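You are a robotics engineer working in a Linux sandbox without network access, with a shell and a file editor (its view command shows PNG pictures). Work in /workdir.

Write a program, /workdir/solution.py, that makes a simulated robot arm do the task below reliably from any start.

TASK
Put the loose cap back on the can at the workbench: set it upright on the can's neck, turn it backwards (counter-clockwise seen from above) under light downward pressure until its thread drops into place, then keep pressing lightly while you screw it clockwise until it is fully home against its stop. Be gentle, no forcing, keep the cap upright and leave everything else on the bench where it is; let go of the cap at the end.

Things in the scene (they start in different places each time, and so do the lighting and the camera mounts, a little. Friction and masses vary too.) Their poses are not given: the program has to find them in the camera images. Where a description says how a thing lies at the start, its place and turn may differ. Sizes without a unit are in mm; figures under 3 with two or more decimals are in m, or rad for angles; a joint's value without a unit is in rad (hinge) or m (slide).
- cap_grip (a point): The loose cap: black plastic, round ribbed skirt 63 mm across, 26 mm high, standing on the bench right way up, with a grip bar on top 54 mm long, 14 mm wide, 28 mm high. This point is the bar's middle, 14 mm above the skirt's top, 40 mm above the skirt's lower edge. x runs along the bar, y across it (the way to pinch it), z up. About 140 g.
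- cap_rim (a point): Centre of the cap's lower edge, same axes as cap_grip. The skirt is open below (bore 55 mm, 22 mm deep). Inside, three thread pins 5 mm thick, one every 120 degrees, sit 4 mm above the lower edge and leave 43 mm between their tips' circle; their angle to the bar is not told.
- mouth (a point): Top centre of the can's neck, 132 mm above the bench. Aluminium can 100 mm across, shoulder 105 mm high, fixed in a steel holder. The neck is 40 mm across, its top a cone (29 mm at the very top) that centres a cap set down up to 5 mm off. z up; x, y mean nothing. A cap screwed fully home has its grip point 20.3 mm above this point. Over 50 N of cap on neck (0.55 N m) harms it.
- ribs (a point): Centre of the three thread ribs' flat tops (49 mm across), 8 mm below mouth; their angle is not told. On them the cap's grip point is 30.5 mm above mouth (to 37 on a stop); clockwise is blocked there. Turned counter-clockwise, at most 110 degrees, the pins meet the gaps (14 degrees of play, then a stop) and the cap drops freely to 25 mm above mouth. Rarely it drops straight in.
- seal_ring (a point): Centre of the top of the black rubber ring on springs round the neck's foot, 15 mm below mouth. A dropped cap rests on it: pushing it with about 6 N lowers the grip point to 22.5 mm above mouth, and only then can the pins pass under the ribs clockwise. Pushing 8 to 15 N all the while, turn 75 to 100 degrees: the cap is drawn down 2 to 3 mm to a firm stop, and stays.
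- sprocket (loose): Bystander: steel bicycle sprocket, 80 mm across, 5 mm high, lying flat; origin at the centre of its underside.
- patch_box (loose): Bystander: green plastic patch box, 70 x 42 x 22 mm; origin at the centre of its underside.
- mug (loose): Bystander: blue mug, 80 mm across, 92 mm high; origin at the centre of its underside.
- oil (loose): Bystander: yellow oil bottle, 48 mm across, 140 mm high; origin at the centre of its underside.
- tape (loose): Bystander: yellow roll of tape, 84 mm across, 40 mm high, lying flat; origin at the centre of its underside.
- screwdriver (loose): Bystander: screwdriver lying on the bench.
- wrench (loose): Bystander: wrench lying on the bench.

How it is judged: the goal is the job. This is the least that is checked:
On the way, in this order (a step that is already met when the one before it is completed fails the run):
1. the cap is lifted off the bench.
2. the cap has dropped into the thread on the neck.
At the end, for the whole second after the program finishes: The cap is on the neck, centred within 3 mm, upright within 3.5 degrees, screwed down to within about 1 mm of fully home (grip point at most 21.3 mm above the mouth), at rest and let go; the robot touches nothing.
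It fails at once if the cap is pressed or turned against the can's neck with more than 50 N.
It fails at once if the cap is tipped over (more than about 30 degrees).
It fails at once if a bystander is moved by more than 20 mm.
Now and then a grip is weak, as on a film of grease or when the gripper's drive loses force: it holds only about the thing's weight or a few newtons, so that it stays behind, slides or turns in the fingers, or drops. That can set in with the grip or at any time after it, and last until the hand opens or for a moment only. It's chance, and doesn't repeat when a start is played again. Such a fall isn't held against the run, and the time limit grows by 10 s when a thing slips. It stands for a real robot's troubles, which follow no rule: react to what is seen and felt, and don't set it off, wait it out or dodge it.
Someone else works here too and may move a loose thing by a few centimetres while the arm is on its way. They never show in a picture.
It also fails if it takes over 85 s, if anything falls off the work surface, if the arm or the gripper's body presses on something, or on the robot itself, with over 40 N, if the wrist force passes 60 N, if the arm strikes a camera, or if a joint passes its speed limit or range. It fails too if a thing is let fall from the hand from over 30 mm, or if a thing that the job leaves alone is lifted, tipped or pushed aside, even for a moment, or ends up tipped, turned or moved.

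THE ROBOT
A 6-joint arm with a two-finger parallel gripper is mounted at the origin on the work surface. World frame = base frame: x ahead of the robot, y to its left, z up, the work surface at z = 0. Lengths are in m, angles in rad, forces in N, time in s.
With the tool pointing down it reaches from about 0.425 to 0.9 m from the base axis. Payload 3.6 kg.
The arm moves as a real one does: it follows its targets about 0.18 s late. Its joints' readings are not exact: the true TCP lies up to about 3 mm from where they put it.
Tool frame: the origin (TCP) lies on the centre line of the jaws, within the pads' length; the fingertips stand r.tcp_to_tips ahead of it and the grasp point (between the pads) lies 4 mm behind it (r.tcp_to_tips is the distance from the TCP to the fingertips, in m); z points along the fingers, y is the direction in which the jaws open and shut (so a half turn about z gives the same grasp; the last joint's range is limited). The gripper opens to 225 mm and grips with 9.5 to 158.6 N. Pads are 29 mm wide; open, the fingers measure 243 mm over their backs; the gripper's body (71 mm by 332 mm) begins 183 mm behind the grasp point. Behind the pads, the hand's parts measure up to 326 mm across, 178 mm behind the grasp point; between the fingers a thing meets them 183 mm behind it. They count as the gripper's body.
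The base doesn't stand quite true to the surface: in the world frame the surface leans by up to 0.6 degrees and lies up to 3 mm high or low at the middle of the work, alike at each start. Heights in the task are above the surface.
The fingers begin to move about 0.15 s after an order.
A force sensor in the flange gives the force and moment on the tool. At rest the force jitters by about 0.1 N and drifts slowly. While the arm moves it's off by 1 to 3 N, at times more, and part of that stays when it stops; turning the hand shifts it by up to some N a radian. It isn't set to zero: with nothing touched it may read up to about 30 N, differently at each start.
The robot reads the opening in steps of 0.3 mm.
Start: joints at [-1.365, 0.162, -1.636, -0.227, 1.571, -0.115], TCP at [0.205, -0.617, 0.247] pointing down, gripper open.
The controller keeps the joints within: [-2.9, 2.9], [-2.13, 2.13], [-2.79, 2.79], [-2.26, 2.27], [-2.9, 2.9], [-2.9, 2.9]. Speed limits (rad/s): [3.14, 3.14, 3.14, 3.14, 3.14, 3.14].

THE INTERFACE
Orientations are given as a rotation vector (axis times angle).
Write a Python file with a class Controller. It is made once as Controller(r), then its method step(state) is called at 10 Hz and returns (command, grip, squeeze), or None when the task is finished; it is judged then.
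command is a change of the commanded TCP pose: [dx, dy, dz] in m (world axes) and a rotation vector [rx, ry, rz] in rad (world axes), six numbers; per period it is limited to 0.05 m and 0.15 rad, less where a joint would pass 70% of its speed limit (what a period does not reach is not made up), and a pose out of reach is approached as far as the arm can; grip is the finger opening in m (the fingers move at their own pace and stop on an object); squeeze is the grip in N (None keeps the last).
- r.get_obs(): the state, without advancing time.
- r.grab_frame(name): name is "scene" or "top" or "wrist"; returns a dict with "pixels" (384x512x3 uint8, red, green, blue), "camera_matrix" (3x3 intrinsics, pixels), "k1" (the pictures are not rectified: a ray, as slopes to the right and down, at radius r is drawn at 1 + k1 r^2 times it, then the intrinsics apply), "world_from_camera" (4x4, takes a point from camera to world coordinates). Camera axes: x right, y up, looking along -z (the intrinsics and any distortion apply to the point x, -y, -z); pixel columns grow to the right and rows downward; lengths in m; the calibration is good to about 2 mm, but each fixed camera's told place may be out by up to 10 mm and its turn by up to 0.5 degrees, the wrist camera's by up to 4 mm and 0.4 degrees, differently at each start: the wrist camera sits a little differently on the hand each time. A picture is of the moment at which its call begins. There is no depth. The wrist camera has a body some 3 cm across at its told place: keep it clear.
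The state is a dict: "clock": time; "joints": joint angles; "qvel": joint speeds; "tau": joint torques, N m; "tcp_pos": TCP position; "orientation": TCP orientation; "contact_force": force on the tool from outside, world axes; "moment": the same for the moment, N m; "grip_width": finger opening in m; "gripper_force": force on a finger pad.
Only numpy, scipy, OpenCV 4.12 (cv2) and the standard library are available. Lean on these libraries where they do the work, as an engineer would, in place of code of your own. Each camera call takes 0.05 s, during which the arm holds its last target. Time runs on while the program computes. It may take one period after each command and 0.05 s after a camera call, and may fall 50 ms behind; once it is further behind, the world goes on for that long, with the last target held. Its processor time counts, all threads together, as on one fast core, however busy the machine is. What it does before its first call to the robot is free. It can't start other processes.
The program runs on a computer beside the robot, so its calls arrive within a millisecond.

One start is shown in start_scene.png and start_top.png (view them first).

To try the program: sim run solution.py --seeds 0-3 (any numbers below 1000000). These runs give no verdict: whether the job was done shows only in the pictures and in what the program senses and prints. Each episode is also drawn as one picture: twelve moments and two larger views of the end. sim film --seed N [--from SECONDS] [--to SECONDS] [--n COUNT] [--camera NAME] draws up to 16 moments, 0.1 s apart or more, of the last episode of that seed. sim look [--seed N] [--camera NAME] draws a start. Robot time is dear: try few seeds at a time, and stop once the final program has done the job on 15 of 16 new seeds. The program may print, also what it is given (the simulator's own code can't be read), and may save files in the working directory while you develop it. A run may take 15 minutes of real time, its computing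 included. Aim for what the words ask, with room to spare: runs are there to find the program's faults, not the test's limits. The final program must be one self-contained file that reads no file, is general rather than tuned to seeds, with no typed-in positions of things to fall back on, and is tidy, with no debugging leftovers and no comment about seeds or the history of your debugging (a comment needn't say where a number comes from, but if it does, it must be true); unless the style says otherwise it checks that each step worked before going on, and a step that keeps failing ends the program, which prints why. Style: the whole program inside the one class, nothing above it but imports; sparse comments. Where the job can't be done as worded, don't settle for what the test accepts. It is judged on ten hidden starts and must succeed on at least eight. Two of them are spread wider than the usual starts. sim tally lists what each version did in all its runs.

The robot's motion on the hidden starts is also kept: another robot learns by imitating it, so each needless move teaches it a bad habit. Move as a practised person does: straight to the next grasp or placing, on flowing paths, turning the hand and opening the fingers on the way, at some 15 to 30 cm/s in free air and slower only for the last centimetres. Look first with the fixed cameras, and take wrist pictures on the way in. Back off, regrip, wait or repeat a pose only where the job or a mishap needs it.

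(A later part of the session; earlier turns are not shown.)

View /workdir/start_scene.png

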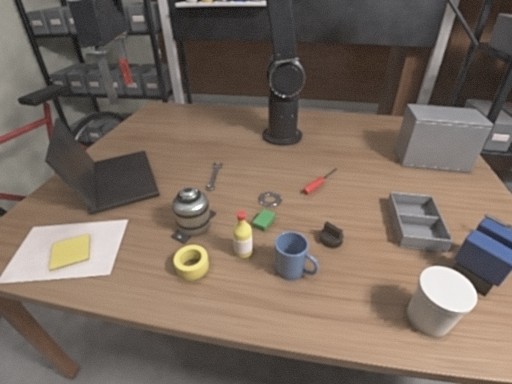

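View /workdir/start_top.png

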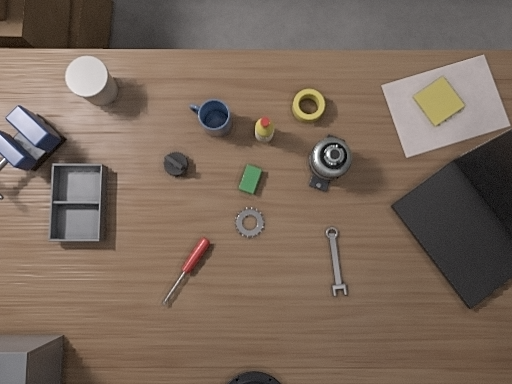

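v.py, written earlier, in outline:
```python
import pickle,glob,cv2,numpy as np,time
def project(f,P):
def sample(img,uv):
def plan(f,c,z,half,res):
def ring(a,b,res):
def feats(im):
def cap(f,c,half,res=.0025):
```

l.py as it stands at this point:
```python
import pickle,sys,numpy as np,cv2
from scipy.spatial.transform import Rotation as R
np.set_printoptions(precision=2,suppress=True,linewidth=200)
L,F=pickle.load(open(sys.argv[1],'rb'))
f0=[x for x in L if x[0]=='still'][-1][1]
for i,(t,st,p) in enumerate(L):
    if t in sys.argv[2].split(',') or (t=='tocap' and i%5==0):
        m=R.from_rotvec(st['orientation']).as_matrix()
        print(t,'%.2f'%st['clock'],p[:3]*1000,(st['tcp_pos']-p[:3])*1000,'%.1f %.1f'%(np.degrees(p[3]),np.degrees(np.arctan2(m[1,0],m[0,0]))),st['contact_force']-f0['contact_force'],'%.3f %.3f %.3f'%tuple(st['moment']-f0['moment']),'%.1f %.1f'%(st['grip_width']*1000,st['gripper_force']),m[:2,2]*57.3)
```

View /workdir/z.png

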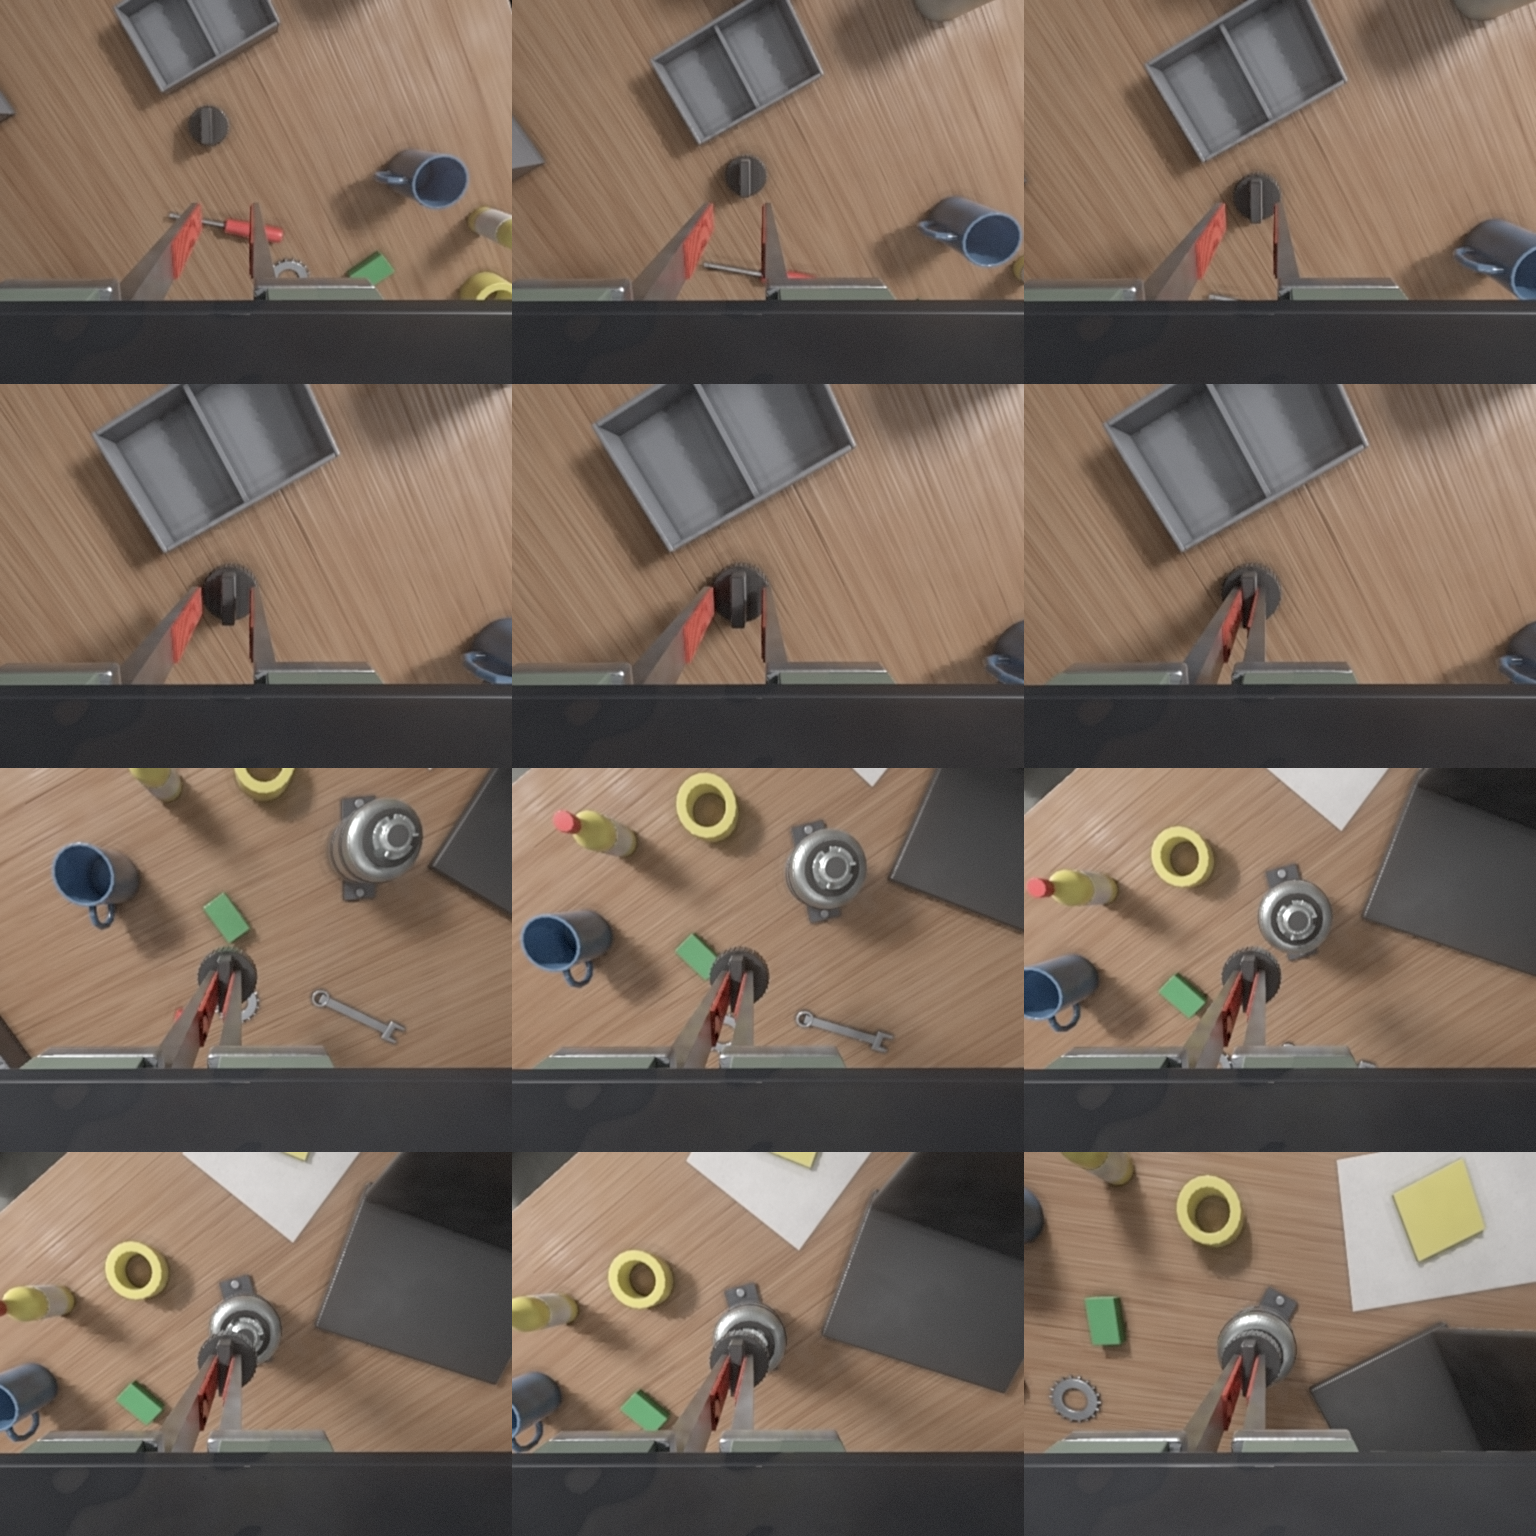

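```bash
cd /workdir; cat > z.py <<'E'
from v import *
rows=[]
for n,can,cap in (('2814',(.485,.246),(.466,-.06)),('2816',(.586,-.269),(.451,.319)),('2818',(.396,-.264),(.665,.188))):
    L,F=pickle.load(open(f'log/e_{n}.pkl','rb'))
    def near(tag,c,d):
        return min([f for f in F if f[0]==tag],key=lambda f:abs(np.hypot(*(f[2]['tcp_pos'][:2]-c))-d))[3]
    r=[plan(near('tocan',can,d),can,.124,(.06,.06),.0004)[0] for d in (.2,.12,.07)]
    a=[f for f in F if f[0]=='tocap']
    r+=[plan(f[3],cap,.026,(.045,.045),.0003)[0] for f in (a[-6],a[-4])]
    rows.append(np.hstack([x[:300,:300] for x in r]))
cv2.imwrite('z.png',np.vstack(rows)[...,::-1].astype(np.uint8))
E
python3 z.py; python3 l.py log/e_2814.pkl down,hold,ccw | tail -100 | cut -c1-150 | awk 'NR%2==0';python3 l.py log/e_2818.pkl down,hold,ccw | tail -100 | cut -c1-150| awk 'NR%2==0'
```

View /workdir/z.png

```text
tocap 0.70 [ 270.75 -505.9   249.82] [-30.34 -64.16   0.87] -42.9 -58.1 [5.59 4.12 0.95] 0.214 -0.013 0.057 170.1 0.0 [ 0.   -0.01]
tocap 1.95 [ 389.68 -252.42  248.81] [-28.51 -66.94   3.52] -32.1 -31.8 [5.16 3.78 0.06] 0.159 0.082 0.056 50.1 0.0 [ 0.19 -0.23]
tocap 3.20 [466.85 -65.84 150.82] [ -1.89 -18.1   41.67] -30.7 -31.7 [4.7 5.  2.2] 0.370 -0.116 0.029 50.1 0.0 [ 0.25 -0.09]
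tocap 4.45 [466.01 -60.04  41.4 ] [ 0.37 -0.44  5.72] -30.0 -30.2 [4.1  5.35 0.48] 0.245 0.013 0.057 50.1 0.0 [ 0.07 -0.02]
down 11.00 [485.02 246.87 188.72] [ 0.01 -0.28  2.02] 15.7 15.7 [ 0.56 -0.09  0.04] 0.014 -0.031 0.006 13.9 40.0 [-0.  0.]
down 11.20 [485.02 246.87 187.12] [ 0.1  -0.26  2.57] 15.7 15.7 [-0.11  0.12 -0.33] 0.009 -0.012 -0.005 13.9 40.0 [0.01 0.  ]
down 11.40 [485.02 246.87 185.52] [ 0.07 -0.28  2.6 ] 15.7 15.7 [-0.11 -0.24 -0.15] -0.021 -0.018 -0.002 13.9 40.0 [0.01 0.  ]
down 11.60 [485.02 246.87 183.92] [ 0.07 -0.27  2.6 ] 15.7 15.7 [-0.09  0.04 -0.12] -0.001 0.002 -0.001 13.9 40.0 [0. 0.]
down 11.80 [485.02 246.87 182.32] [ 0.07 -0.26  2.62] 15.7 15.7 [0.3  0.05 0.05] -0.009 -0.018 -0.008 13.9 40.0 [0.01 0.  ]
down 12.00 [485.02 246.87 180.72] [ 0.1  -0.26  2.63] 15.7 15.7 [ 0.44 -0.21 -0.34] -0.009 -0.038 0.002 13.9 40.0 [0.01 0.  ]
down 12.20 [485.02 246.87 179.12] [ 0.07 -0.25  2.64] 15.7 15.7 [ 0.32 -0.2   0.11] -0.008 0.011 0.001 13.9 40.0 [0.01 0.  ]
down 12.40 [485.02 246.87 177.52] [ 0.06 -0.27  2.6 ] 15.7 15.7 [-0.41  0.26 -0.13] -0.013 0.003 0.004 13.9 40.0 [0. 0.]
down 12.60 [485.02 246.87 175.92] [ 0.04 -0.29  2.59] 15.7 15.7 [0.5  0.36 0.16] -0.006 -0.016 0.012 13.9 40.0 [ 0. -0.]
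down 12.80 [485.02 246.87 175.32] [ 0.06 -0.24  1.66] 15.7 15.7 [ 0.18  0.4  -0.11] 0.002 -0.012 -0.006 13.9 40.0 [0.01 0.  ]
down 13.00 [485.02 246.87 174.72] [ 0.08 -0.26  1.35] 15.7 15.7 [ 0.42 -0.2  -0.07] -0.002 -0.006 0.011 13.9 40.0 [0.01 0.  ]
down 13.20 [485.02 246.87 174.12] [ 0.08 -0.28  1.29] 15.7 15.7 [0.3  0.05 0.24] -0.014 -0.012 -0.013 13.9 40.0 [0.01 0.  ]
down 13.40 [485.02 246.87 173.52] [ 0.06 -0.27  1.28] 15.7 15.7 [ 0.04 -0.08 -0.02] -0.009 -0.003 -0.013 13.9 40.0 [0. 0.]
down 13.60 [485.02 246.87 172.92] [ 0.05 -0.26  1.28] 15.7 15.7 [-0.11 -0.03 -0.12] -0.011 -0.026 -0.001 13.9 40.0 [0. 0.]
down 13.80 [485.02 246.87 172.32] [ 0.08 -0.27  1.3 ] 15.7 15.7 [-0.15 -0.32  0.1 ] -0.021 -0.001 -0.018 13.9 40.0 [0.01 0.  ]
down 14.00 [485.02 246.87 171.72] [ 0.05 -0.27  1.26] 15.7 15.7 [0.02 0.25 0.2 ] -0.006 -0.010 0.005 13.9 40.0 [0. 0.]
down 14.20 [485.02 246.87 171.12] [ 0.07 -0.28  1.28] 15.7 15.7 [ 0.09  0.19 -0.02] -0.013 0.002 -0.016 13.9 40.0 [0.01 0.  ]
down 14.40 [485.02 246.87 170.52] [ 0.07 -0.26  1.28] 15.7 15.7 [ 0.17 -0.2  -0.16] -0.001 -0.008 0.018 13.9 40.0 [0. 0.]
down 14.60 [485.02 246.87 169.92] [ 0.06 -0.27  1.27] 15.7 15.7 [0.03 0.17 0.06] -0.029 -0.015 -0.007 13.9 40.0 [0. 0.]
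down 14.80 [485.02 246.87 169.32] [ 0.06 -0.27  1.3 ] 15.7 15.7 [ 0.02 -0.13 -0.13] -0.008 -0.021 0.002 13.9 40.0 [0.01 0.  ]
down 15.00 [485.02 246.87 168.72] [ 0.19 -0.24  1.4 ] 15.7 15.7 [-0.4  -0.24  1.3 ] -0.005 0.150 0.024 13.9 40.0 [0.02 0.01]
down 15.20 [485.02 246.87 168.12] [ 0.15 -0.19  1.38] 15.7 15.7 [0.01 1.9  0.42] 0.887 -0.027 -0.011 13.9 40.0 [0.02 0.01]
down 15.40 [485.02 246.87 167.52] [ 0.13 -0.15  1.36] 15.7 15.7 [0.08 2.87 0.75] 1.223 -0.034 -0.004 13.9 40.0 [0.02 0.02]
down 15.60 [485.02 246.87 166.92] [ 0.14 -0.15  1.39] 15.7 15.7 [0.31 3.09 0.93] 1.440 -0.043 -0.005 13.9 40.0 [0.02 0.02]
down 15.80 [485.02 246.87 166.32] [ 0.15 -0.15  1.4 ] 15.7 15.7 [0.43 4.28 0.83] 1.647 -0.091 -0.008 13.9 40.0 [0.02 0.02]
down 16.00 [485.02 246.87 165.72] [ 0.11 -0.14  1.36] 15.7 15.7 [0.48 4.76 1.19] 1.837 -0.123 -0.015 13.9 40.0 [0.01 0.02]
down 16.20 [485.02 246.87 165.12] [ 0.12 -0.15  1.38] 15.7 15.7 [0.5  4.97 0.96] 2.012 -0.129 -0.009 13.9 40.0 [0.01 0.02]
down 16.40 [485.02 246.87 164.52] [ 0.14 -0.11  1.41] 15.7 15.7 [-0.25  5.12  2.  ] 2.093 -0.031 0.013 13.9 40.0 [0.02 0.02]
down 16.60 [485.02 246.87 163.92] [ 0.29 -0.06  1.59] 15.7 15.7 [-0.14  5.04  3.6 ] 2.065 0.059 0.018 13.9 40.0 [0.04 0.03]
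hold 16.80 [485.02 246.87 163.92] [ 0.48 -0.    1.2 ] 15.7 15.7 [0.65 5.1  5.08] 2.043 -0.213 0.019 13.9 40.0 [0.06 0.04]
hold 17.00 [485.02 246.87 163.92] [0.52 0.   1.  ] 15.7 15.7 [1.76 5.71 4.16] 2.329 -0.693 -0.001 13.9 40.0 [0.07 0.04]
hold 17.20 [485.02 246.87 163.92] [0.51 0.03 0.96] 15.7 15.7 [1.88 5.85 4.07] 2.431 -0.698 0.000 13.9 40.0 [0.07 0.04]
hold 17.40 [485.02 246.87 163.92] [0.55 0.02 0.98] 15.7 15.7 [1.5  6.02 4.08] 2.459 -0.669 0.001 13.9 40.0 [0.07 0.04]
hold 17.60 [485.02 246.87 163.92] [0.52 0.01 0.96] 15.7 15.7 [1.7  5.93 3.82] 2.456 -0.677 0.018 13.9 40.0 [0.07 0.04]
ccw 17.85 [485.02 246.87 163.88] [0.53 0.05 1.03] 19.7 15.7 [1.64 6.2  3.61] 2.482 -0.677 -0.007 13.9 40.0 [0.07 0.04]
ccw 18.05 [485.02 246.87 163.84] [0.51 0.   1.04] 23.7 18.0 [2.85 6.53 3.08] 2.747 -1.172 -0.069 13.9 40.0 [0.07 0.04]
ccw 18.25 [485.02 246.87 163.69] [0.41 0.12 1.15] 27.7 21.8 [-0.34  5.72  0.47] 2.837 -0.349 -0.044 13.9 40.0 [0.06 0.04]
ccw 18.45 [485.02 246.87 163.53] [-0.12  0.21  0.87] 31.7 25.9 [0.35 6.18 1.41] 2.991 -0.433 -0.053 13.9 40.1 [0.02 0.03]
ccw 18.65 [485.02 246.87 163.4 ] [-0.25  0.14  0.84] 35.8 29.9 [0.66 5.22 1.35] 2.629 -0.491 -0.032 13.9 40.0 [0.   0.02]
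ccw 18.85 [485.02 246.87 163.28] [-0.11  0.13  0.81] 39.8 33.9 [1.19 2.77 1.55] 1.856 -0.591 -0.028 13.9 40.0 [0.02 0.02]
hold 19.05 [485.02 246.87 163.28] [0.34 0.22 0.8 ] 39.8 37.6 [ 6.8   1.53 -1.25] 1.762 -2.669 -0.786 13.9 40.1 [0.06 0.03]
hold 19.25 [485.02 246.87 163.28] [0.43 0.25 0.83] 39.8 38.9 [ 6.52  1.18 -0.58] 1.512 -2.712 -1.083 13.9 40.4 [0.07 0.03]
hold 19.45 [485.02 246.87 163.28] [0.44 0.25 0.81] 39.8 39.1 [ 6.45  0.92 -0.4 ] 1.422 -2.674 -1.088 13.9 40.4 [0.07 0.03]
hold 19.65 [485.02 246.87 163.28] [0.45 0.24 0.84] 39.8 39.1 [ 6.6   0.83 -0.38] 1.424 -2.675 -1.083 13.9 40.4 [0.07 0.03]
hold 19.85 [485.02 246.87 163.28] [0.45 0.26 0.83] 39.8 39.1 [ 6.52  0.84 -0.4 ] 1.408 -2.638 -1.111 13.9 40.4 [0.07 0.03]
down 14.65 [ 396.08 -263.87  179.99] [ 0.06 -0.27  2.64] -44.1 -44.1 [0.31 0.21 0.11] 0.005 0.001 0.007 13.9 40.0 [ 0.01 -0.  ]
down 14.85 [ 396.08 -263.87  178.39] [ 0.05 -0.3   2.65] -44.1 -44.1 [ 0.12  0.03 -0.47] -0.008 0.016 0.004 13.9 40.0 [ 0.01 -0.  ]
down 15.05 [ 396.08 -263.87  176.79] [ 0.05 -0.29  2.64] -44.1 -44.1 [ 0.1   0.17 -0.04] 0.006 0.017 0.018 13.9 40.0 [ 0. -0.]
down 15.25 [ 396.08 -263.87  175.69] [ 0.04 -0.28  2.14] -44.1 -44.1 [-0.26  0.24 -0.34] -0.015 0.020 0.026 13.9 40.0 [ 0.01 -0.  ]
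down 15.45 [ 396.08 -263.87  175.09] [ 0.04 -0.28  1.44] -44.1 -44.1 [ 0.33 -0.02  0.2 ] -0.017 0.012 0.001 13.9 40.0 [ 0.01 -0.  ]
down 15.65 [ 396.08 -263.87  174.49] [ 0.04 -0.29  1.34] -44.1 -44.1 [0.23 0.31 0.02] -0.003 0.024 0.002 13.9 40.0 [ 0.01 -0.  ]
down 15.85 [ 396.08 -263.87  173.89] [ 0.05 -0.33  1.34] -44.1 -44.1 [-0.08  0.24  0.17] -0.010 0.009 -0.008 13.9 40.0 [ 0.01 -0.01]
down 16.05 [ 396.08 -263.87  173.29] [ 0.04 -0.31  1.31] -44.1 -44.1 [-0.01  0.18  0.21] -0.015 0.013 0.004 13.9 40.0 [ 0.   -0.01]
down 16.25 [ 396.08 -263.87  172.69] [ 0.06 -0.29  1.34] -44.1 -44.1 [0.14 0.06 0.07] -0.007 0.012 -0.004 13.9 40.0 [ 0.01 -0.01]
down 16.45 [ 396.08 -263.87  172.09] [ 0.06 -0.29  1.33] -44.1 -44.1 [ 0.18  0.07 -0.18] -0.014 0.025 -0.010 13.9 40.0 [ 0.01 -0.  ]
down 16.65 [ 396.08 -263.87  171.49] [ 0.06 -0.28  1.32] -44.1 -44.1 [ 0.19  0.03 -0.01] -0.005 0.011 0.003 13.9 40.0 [ 0.01 -0.  ]
down 16.85 [ 396.08 -263.87  170.89] [ 0.02 -0.29  1.28] -44.1 -44.1 [ 0.24 -0.24 -0.05] -0.013 0.025 -0.009 13.9 40.0 [ 0. -0.]
down 17.05 [ 396.08 -263.87  170.29] [ 0.03 -0.28  1.3 ] -44.1 -44.1 [ 0.18 -0.12 -0.22] 0.008 0.030 0.017 13.9 40.0 [ 0.01 -0.  ]
down 17.25 [ 396.08 -263.87  169.69] [ 0.02 -0.29  1.29] -44.1 -44.1 [ 0.2   0.06 -0.38] 0.006 0.006 -0.003 13.9 40.0 [ 0. -0.]
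down 17.45 [ 396.08 -263.87  169.09] [ 0.06 -0.29  1.32] -44.1 -44.1 [ 0.19  0.03 -0.54] -0.015 0.023 0.003 13.9 40.0 [ 0. -0.]
down 17.65 [ 396.08 -263.87  168.49] [ 0.04 -0.28  1.29] -44.1 -44.1 [ 0.31 -0.28 -0.22] 0.010 0.022 0.009 13.9 40.0 [ 0. -0.]
down 17.85 [ 396.08 -263.87  167.89] [ 0.05 -0.28  1.31] -44.1 -44.1 [ 0.14 -0.08 -0.15] 0.003 0.004 -0.011 13.9 40.0 [ 0. -0.]
down 18.05 [ 396.08 -263.87  167.29] [ 0.04 -0.31  1.33] -44.1 -44.1 [ 0.29 -0.11 -0.02] -0.016 0.004 -0.007 13.9 40.0 [ 0.01 -0.01]
down 18.25 [ 396.08 -263.87  166.69] [ 0.04 -0.29  1.31] -44.1 -44.1 [0.31 0.2  0.24] -0.014 0.008 0.024 13.9 40.0 [ 0. -0.]
down 18.45 [ 396.08 -263.87  166.09] [ 0.04 -0.29  1.31] -44.1 -44.1 [0.24 0.3  0.05] -0.003 0.011 0.005 13.9 40.0 [ 0. -0.]
down 18.65 [ 396.08 -263.87  165.49] [ 0.07 -0.3   1.33] -44.1 -44.1 [ 0.16  0.26 -0.01] -0.004 0.029 -0.014 13.9 40.0 [ 0.01 -0.01]
down 18.85 [ 396.08 -263.87  164.89] [ 0.05 -0.27  1.29] -44.1 -44.1 [ 0.34  0.19 -0.14] -0.006 0.018 0.015 13.9 40.0 [ 0. -0.]
down 19.05 [ 396.08 -263.87  164.29] [ 0.03 -0.28  1.29] -44.1 -44.1 [-0.03  0.22 -0.26] 0.001 0.002 0.008 13.9 40.0 [ 0. -0.]
down 19.25 [ 396.08 -263.87  163.69] [ 0.05 -0.29  1.31] -44.1 -44.1 [ 0.03  0.15 -0.1 ] -0.008 -0.012 -0.019 13.9 40.0 [ 0. -0.]
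down 19.45 [ 396.08 -263.87  163.09] [ 0.05 -0.29  1.3 ] -44.1 -44.1 [ 0.32  0.21 -0.22] 0.007 0.022 0.004 13.9 40.0 [ 0. -0.]
down 19.65 [ 396.08 -263.87  162.49] [ 0.04 -0.27  1.28] -44.1 -44.1 [ 0.23  0.12 -0.33] -0.001 0.015 0.006 13.9 40.0 [ 0. -0.]
down 19.85 [ 396.08 -263.87  161.89] [ 0.06 -0.31  1.34] -44.1 -44.1 [ 0.   -0.19 -0.28] -0.006 0.019 0.000 13.9 40.0 [ 0.01 -0.01]
down 20.05 [ 396.08 -263.87  161.29] [ 0.04 -0.3   1.31] -44.1 -44.1 [ 0.19 -0.07 -0.15] 0.004 0.004 -0.005 13.9 40.0 [ 0. -0.]
down 20.25 [ 396.08 -263.87  160.69] [ 0.06 -0.29  1.33] -44.1 -44.1 [ 0.25  0.12 -0.27] 0.013 0.013 -0.003 13.9 40.0 [ 0.01 -0.  ]
down 20.45 [ 396.08 -263.87  160.09] [ 0.06 -0.32  1.35] -44.1 -44.1 [-0.2   0.19  1.05] 0.076 0.096 -0.008 13.9 40.0 [ 0.01 -0.01]
hold 20.65 [ 396.08 -263.87  159.79] [ 0.36 -0.59  1.48] -44.1 -44.1 [-0.97  0.99  5.89] 0.388 0.372 0.014 13.9 40.0 [ 0.05 -0.05]
hold 20.85 [ 396.08 -263.87  159.79] [ 0.58 -0.78  1.37] -44.1 -44.1 [-1.34  1.26  8.74] 0.587 0.530 0.014 13.9 40.0 [ 0.08 -0.08]
hold 21.05 [ 396.08 -263.87  159.79] [ 0.62 -0.8   1.35] -44.1 -44.1 [-1.36  1.52  9.1 ] 0.594 0.547 -0.000 13.9 40.0 [ 0.09 -0.08]
hold 21.25 [ 396.08 -263.87  159.79] [ 0.63 -0.79  1.35] -44.1 -44.1 [-1.28  1.31  8.96] 0.588 0.562 0.005 13.9 40.0 [ 0.09 -0.08]
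hold 21.45 [ 396.08 -263.87  159.79] [ 0.62 -0.82  1.36] -44.1 -44.1 [-1.5   1.21  9.06] 0.622 0.561 0.019 13.9 40.0 [ 0.09 -0.08]
ccw 21.65 [ 396.08 -263.87  159.87] [ 0.63 -0.82  1.29] -42.1 -44.1 [-1.53  1.27  9.01] 0.591 0.536 0.023 13.9 40.0 [ 0.09 -0.08]
ccw 21.90 [ 396.08 -263.87  160.01] [ 0.66 -0.84  1.16] -38.1 -43.0 [ 1.16 -0.69  9.15] 0.089 -0.319 -0.023 13.9 40.0 [ 0.1  -0.08]
ccw 22.10 [ 396.08 -263.87  160.15] [ 0.65 -0.84  1.03] -34.1 -39.4 [ 1.17 -0.01  8.94] 0.138 -0.330 -0.055 13.9 40.0 [ 0.09 -0.09]
ccw 22.30 [ 396.08 -263.87  160.3 ] [ 0.65 -0.83  0.88] -30.1 -35.5 [1.26 0.17 8.29] 0.070 -0.376 -0.062 13.9 40.0 [ 0.09 -0.08]
ccw 22.50 [ 396.08 -263.87  160.26] [ 0.59 -0.8   0.86] -26.1 -31.5 [-0.41  0.15  1.6 ] 0.075 0.116 -0.019 13.9 40.0 [ 0.09 -0.08]
ccw 22.70 [ 396.08 -263.87  160.06] [ 0.6  -0.8   1.06] -22.1 -27.5 [0.05 0.68 0.43] 0.047 0.077 -0.016 13.9 40.0 [ 0.09 -0.08]
ccw 22.90 [ 396.08 -263.87  159.85] [ 0.58 -0.77  1.22] -18.1 -23.5 [-0.33  0.26 -0.11] 0.062 0.104 -0.026 13.9 40.0 [ 0.08 -0.08]
ccw 23.10 [ 396.08 -263.87  159.64] [ 0.6  -0.78  1.44] -14.1 -19.5 [-0.33  0.65 -0.08] 0.059 0.113 -0.033 13.9 40.0 [ 0.08 -0.08]
ccw 23.30 [ 396.08 -263.87  159.43] [ 0.09 -0.32  0.97] -10.0 -15.4 [-0.37  1.06 -0.09] 0.063 0.123 -0.044 13.9 40.0 [ 0.03 -0.03]
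ccw 23.50 [ 396.08 -263.87  159.23] [-0.08 -0.22  0.69] -6.0 -11.4 [-0.39 -1.03  0.75] -0.549 0.124 -0.095 13.9 40.0 [-0.01  0.01]
hold 23.70 [ 396.08 -263.87  159.23] [ 0.31 -0.57  0.88] -6.0 -7.7 [ 0.19 -0.75  1.44] -0.637 0.007 -1.277 14.1 40.7 [ 0.03 -0.04]
hold 23.90 [ 396.08 -263.87  159.23] [ 0.22 -0.43  0.73] -6.0 -6.3 [2.89 0.04 1.67] -0.386 -1.049 -1.179 14.4 40.8 [ 0.03 -0.02]
hold 24.10 [ 396.08 -263.87  159.23] [ 0.07 -0.29  0.52] -6.0 -6.1 [ 4.67 -2.42 -2.76] -1.336 -1.641 -1.219 14.4 41.0 [ 0.01 -0.01]
hold 24.30 [ 396.08 -263.87  159.23] [ 0.   -0.27  0.43] -6.0 -6.1 [ 4.91 -2.57 -3.34] -1.498 -1.772 -1.246 14.4 41.0 [ 0. -0.]
hold 24.50 [ 396.08 -263.87  159.23] [ 0.   -0.25  0.44] -6.0 -6.1 [ 5.03 -2.87 -3.6 ] -1.513 -1.811 -1.251 14.4 41.0 [ 0. -0.]
```

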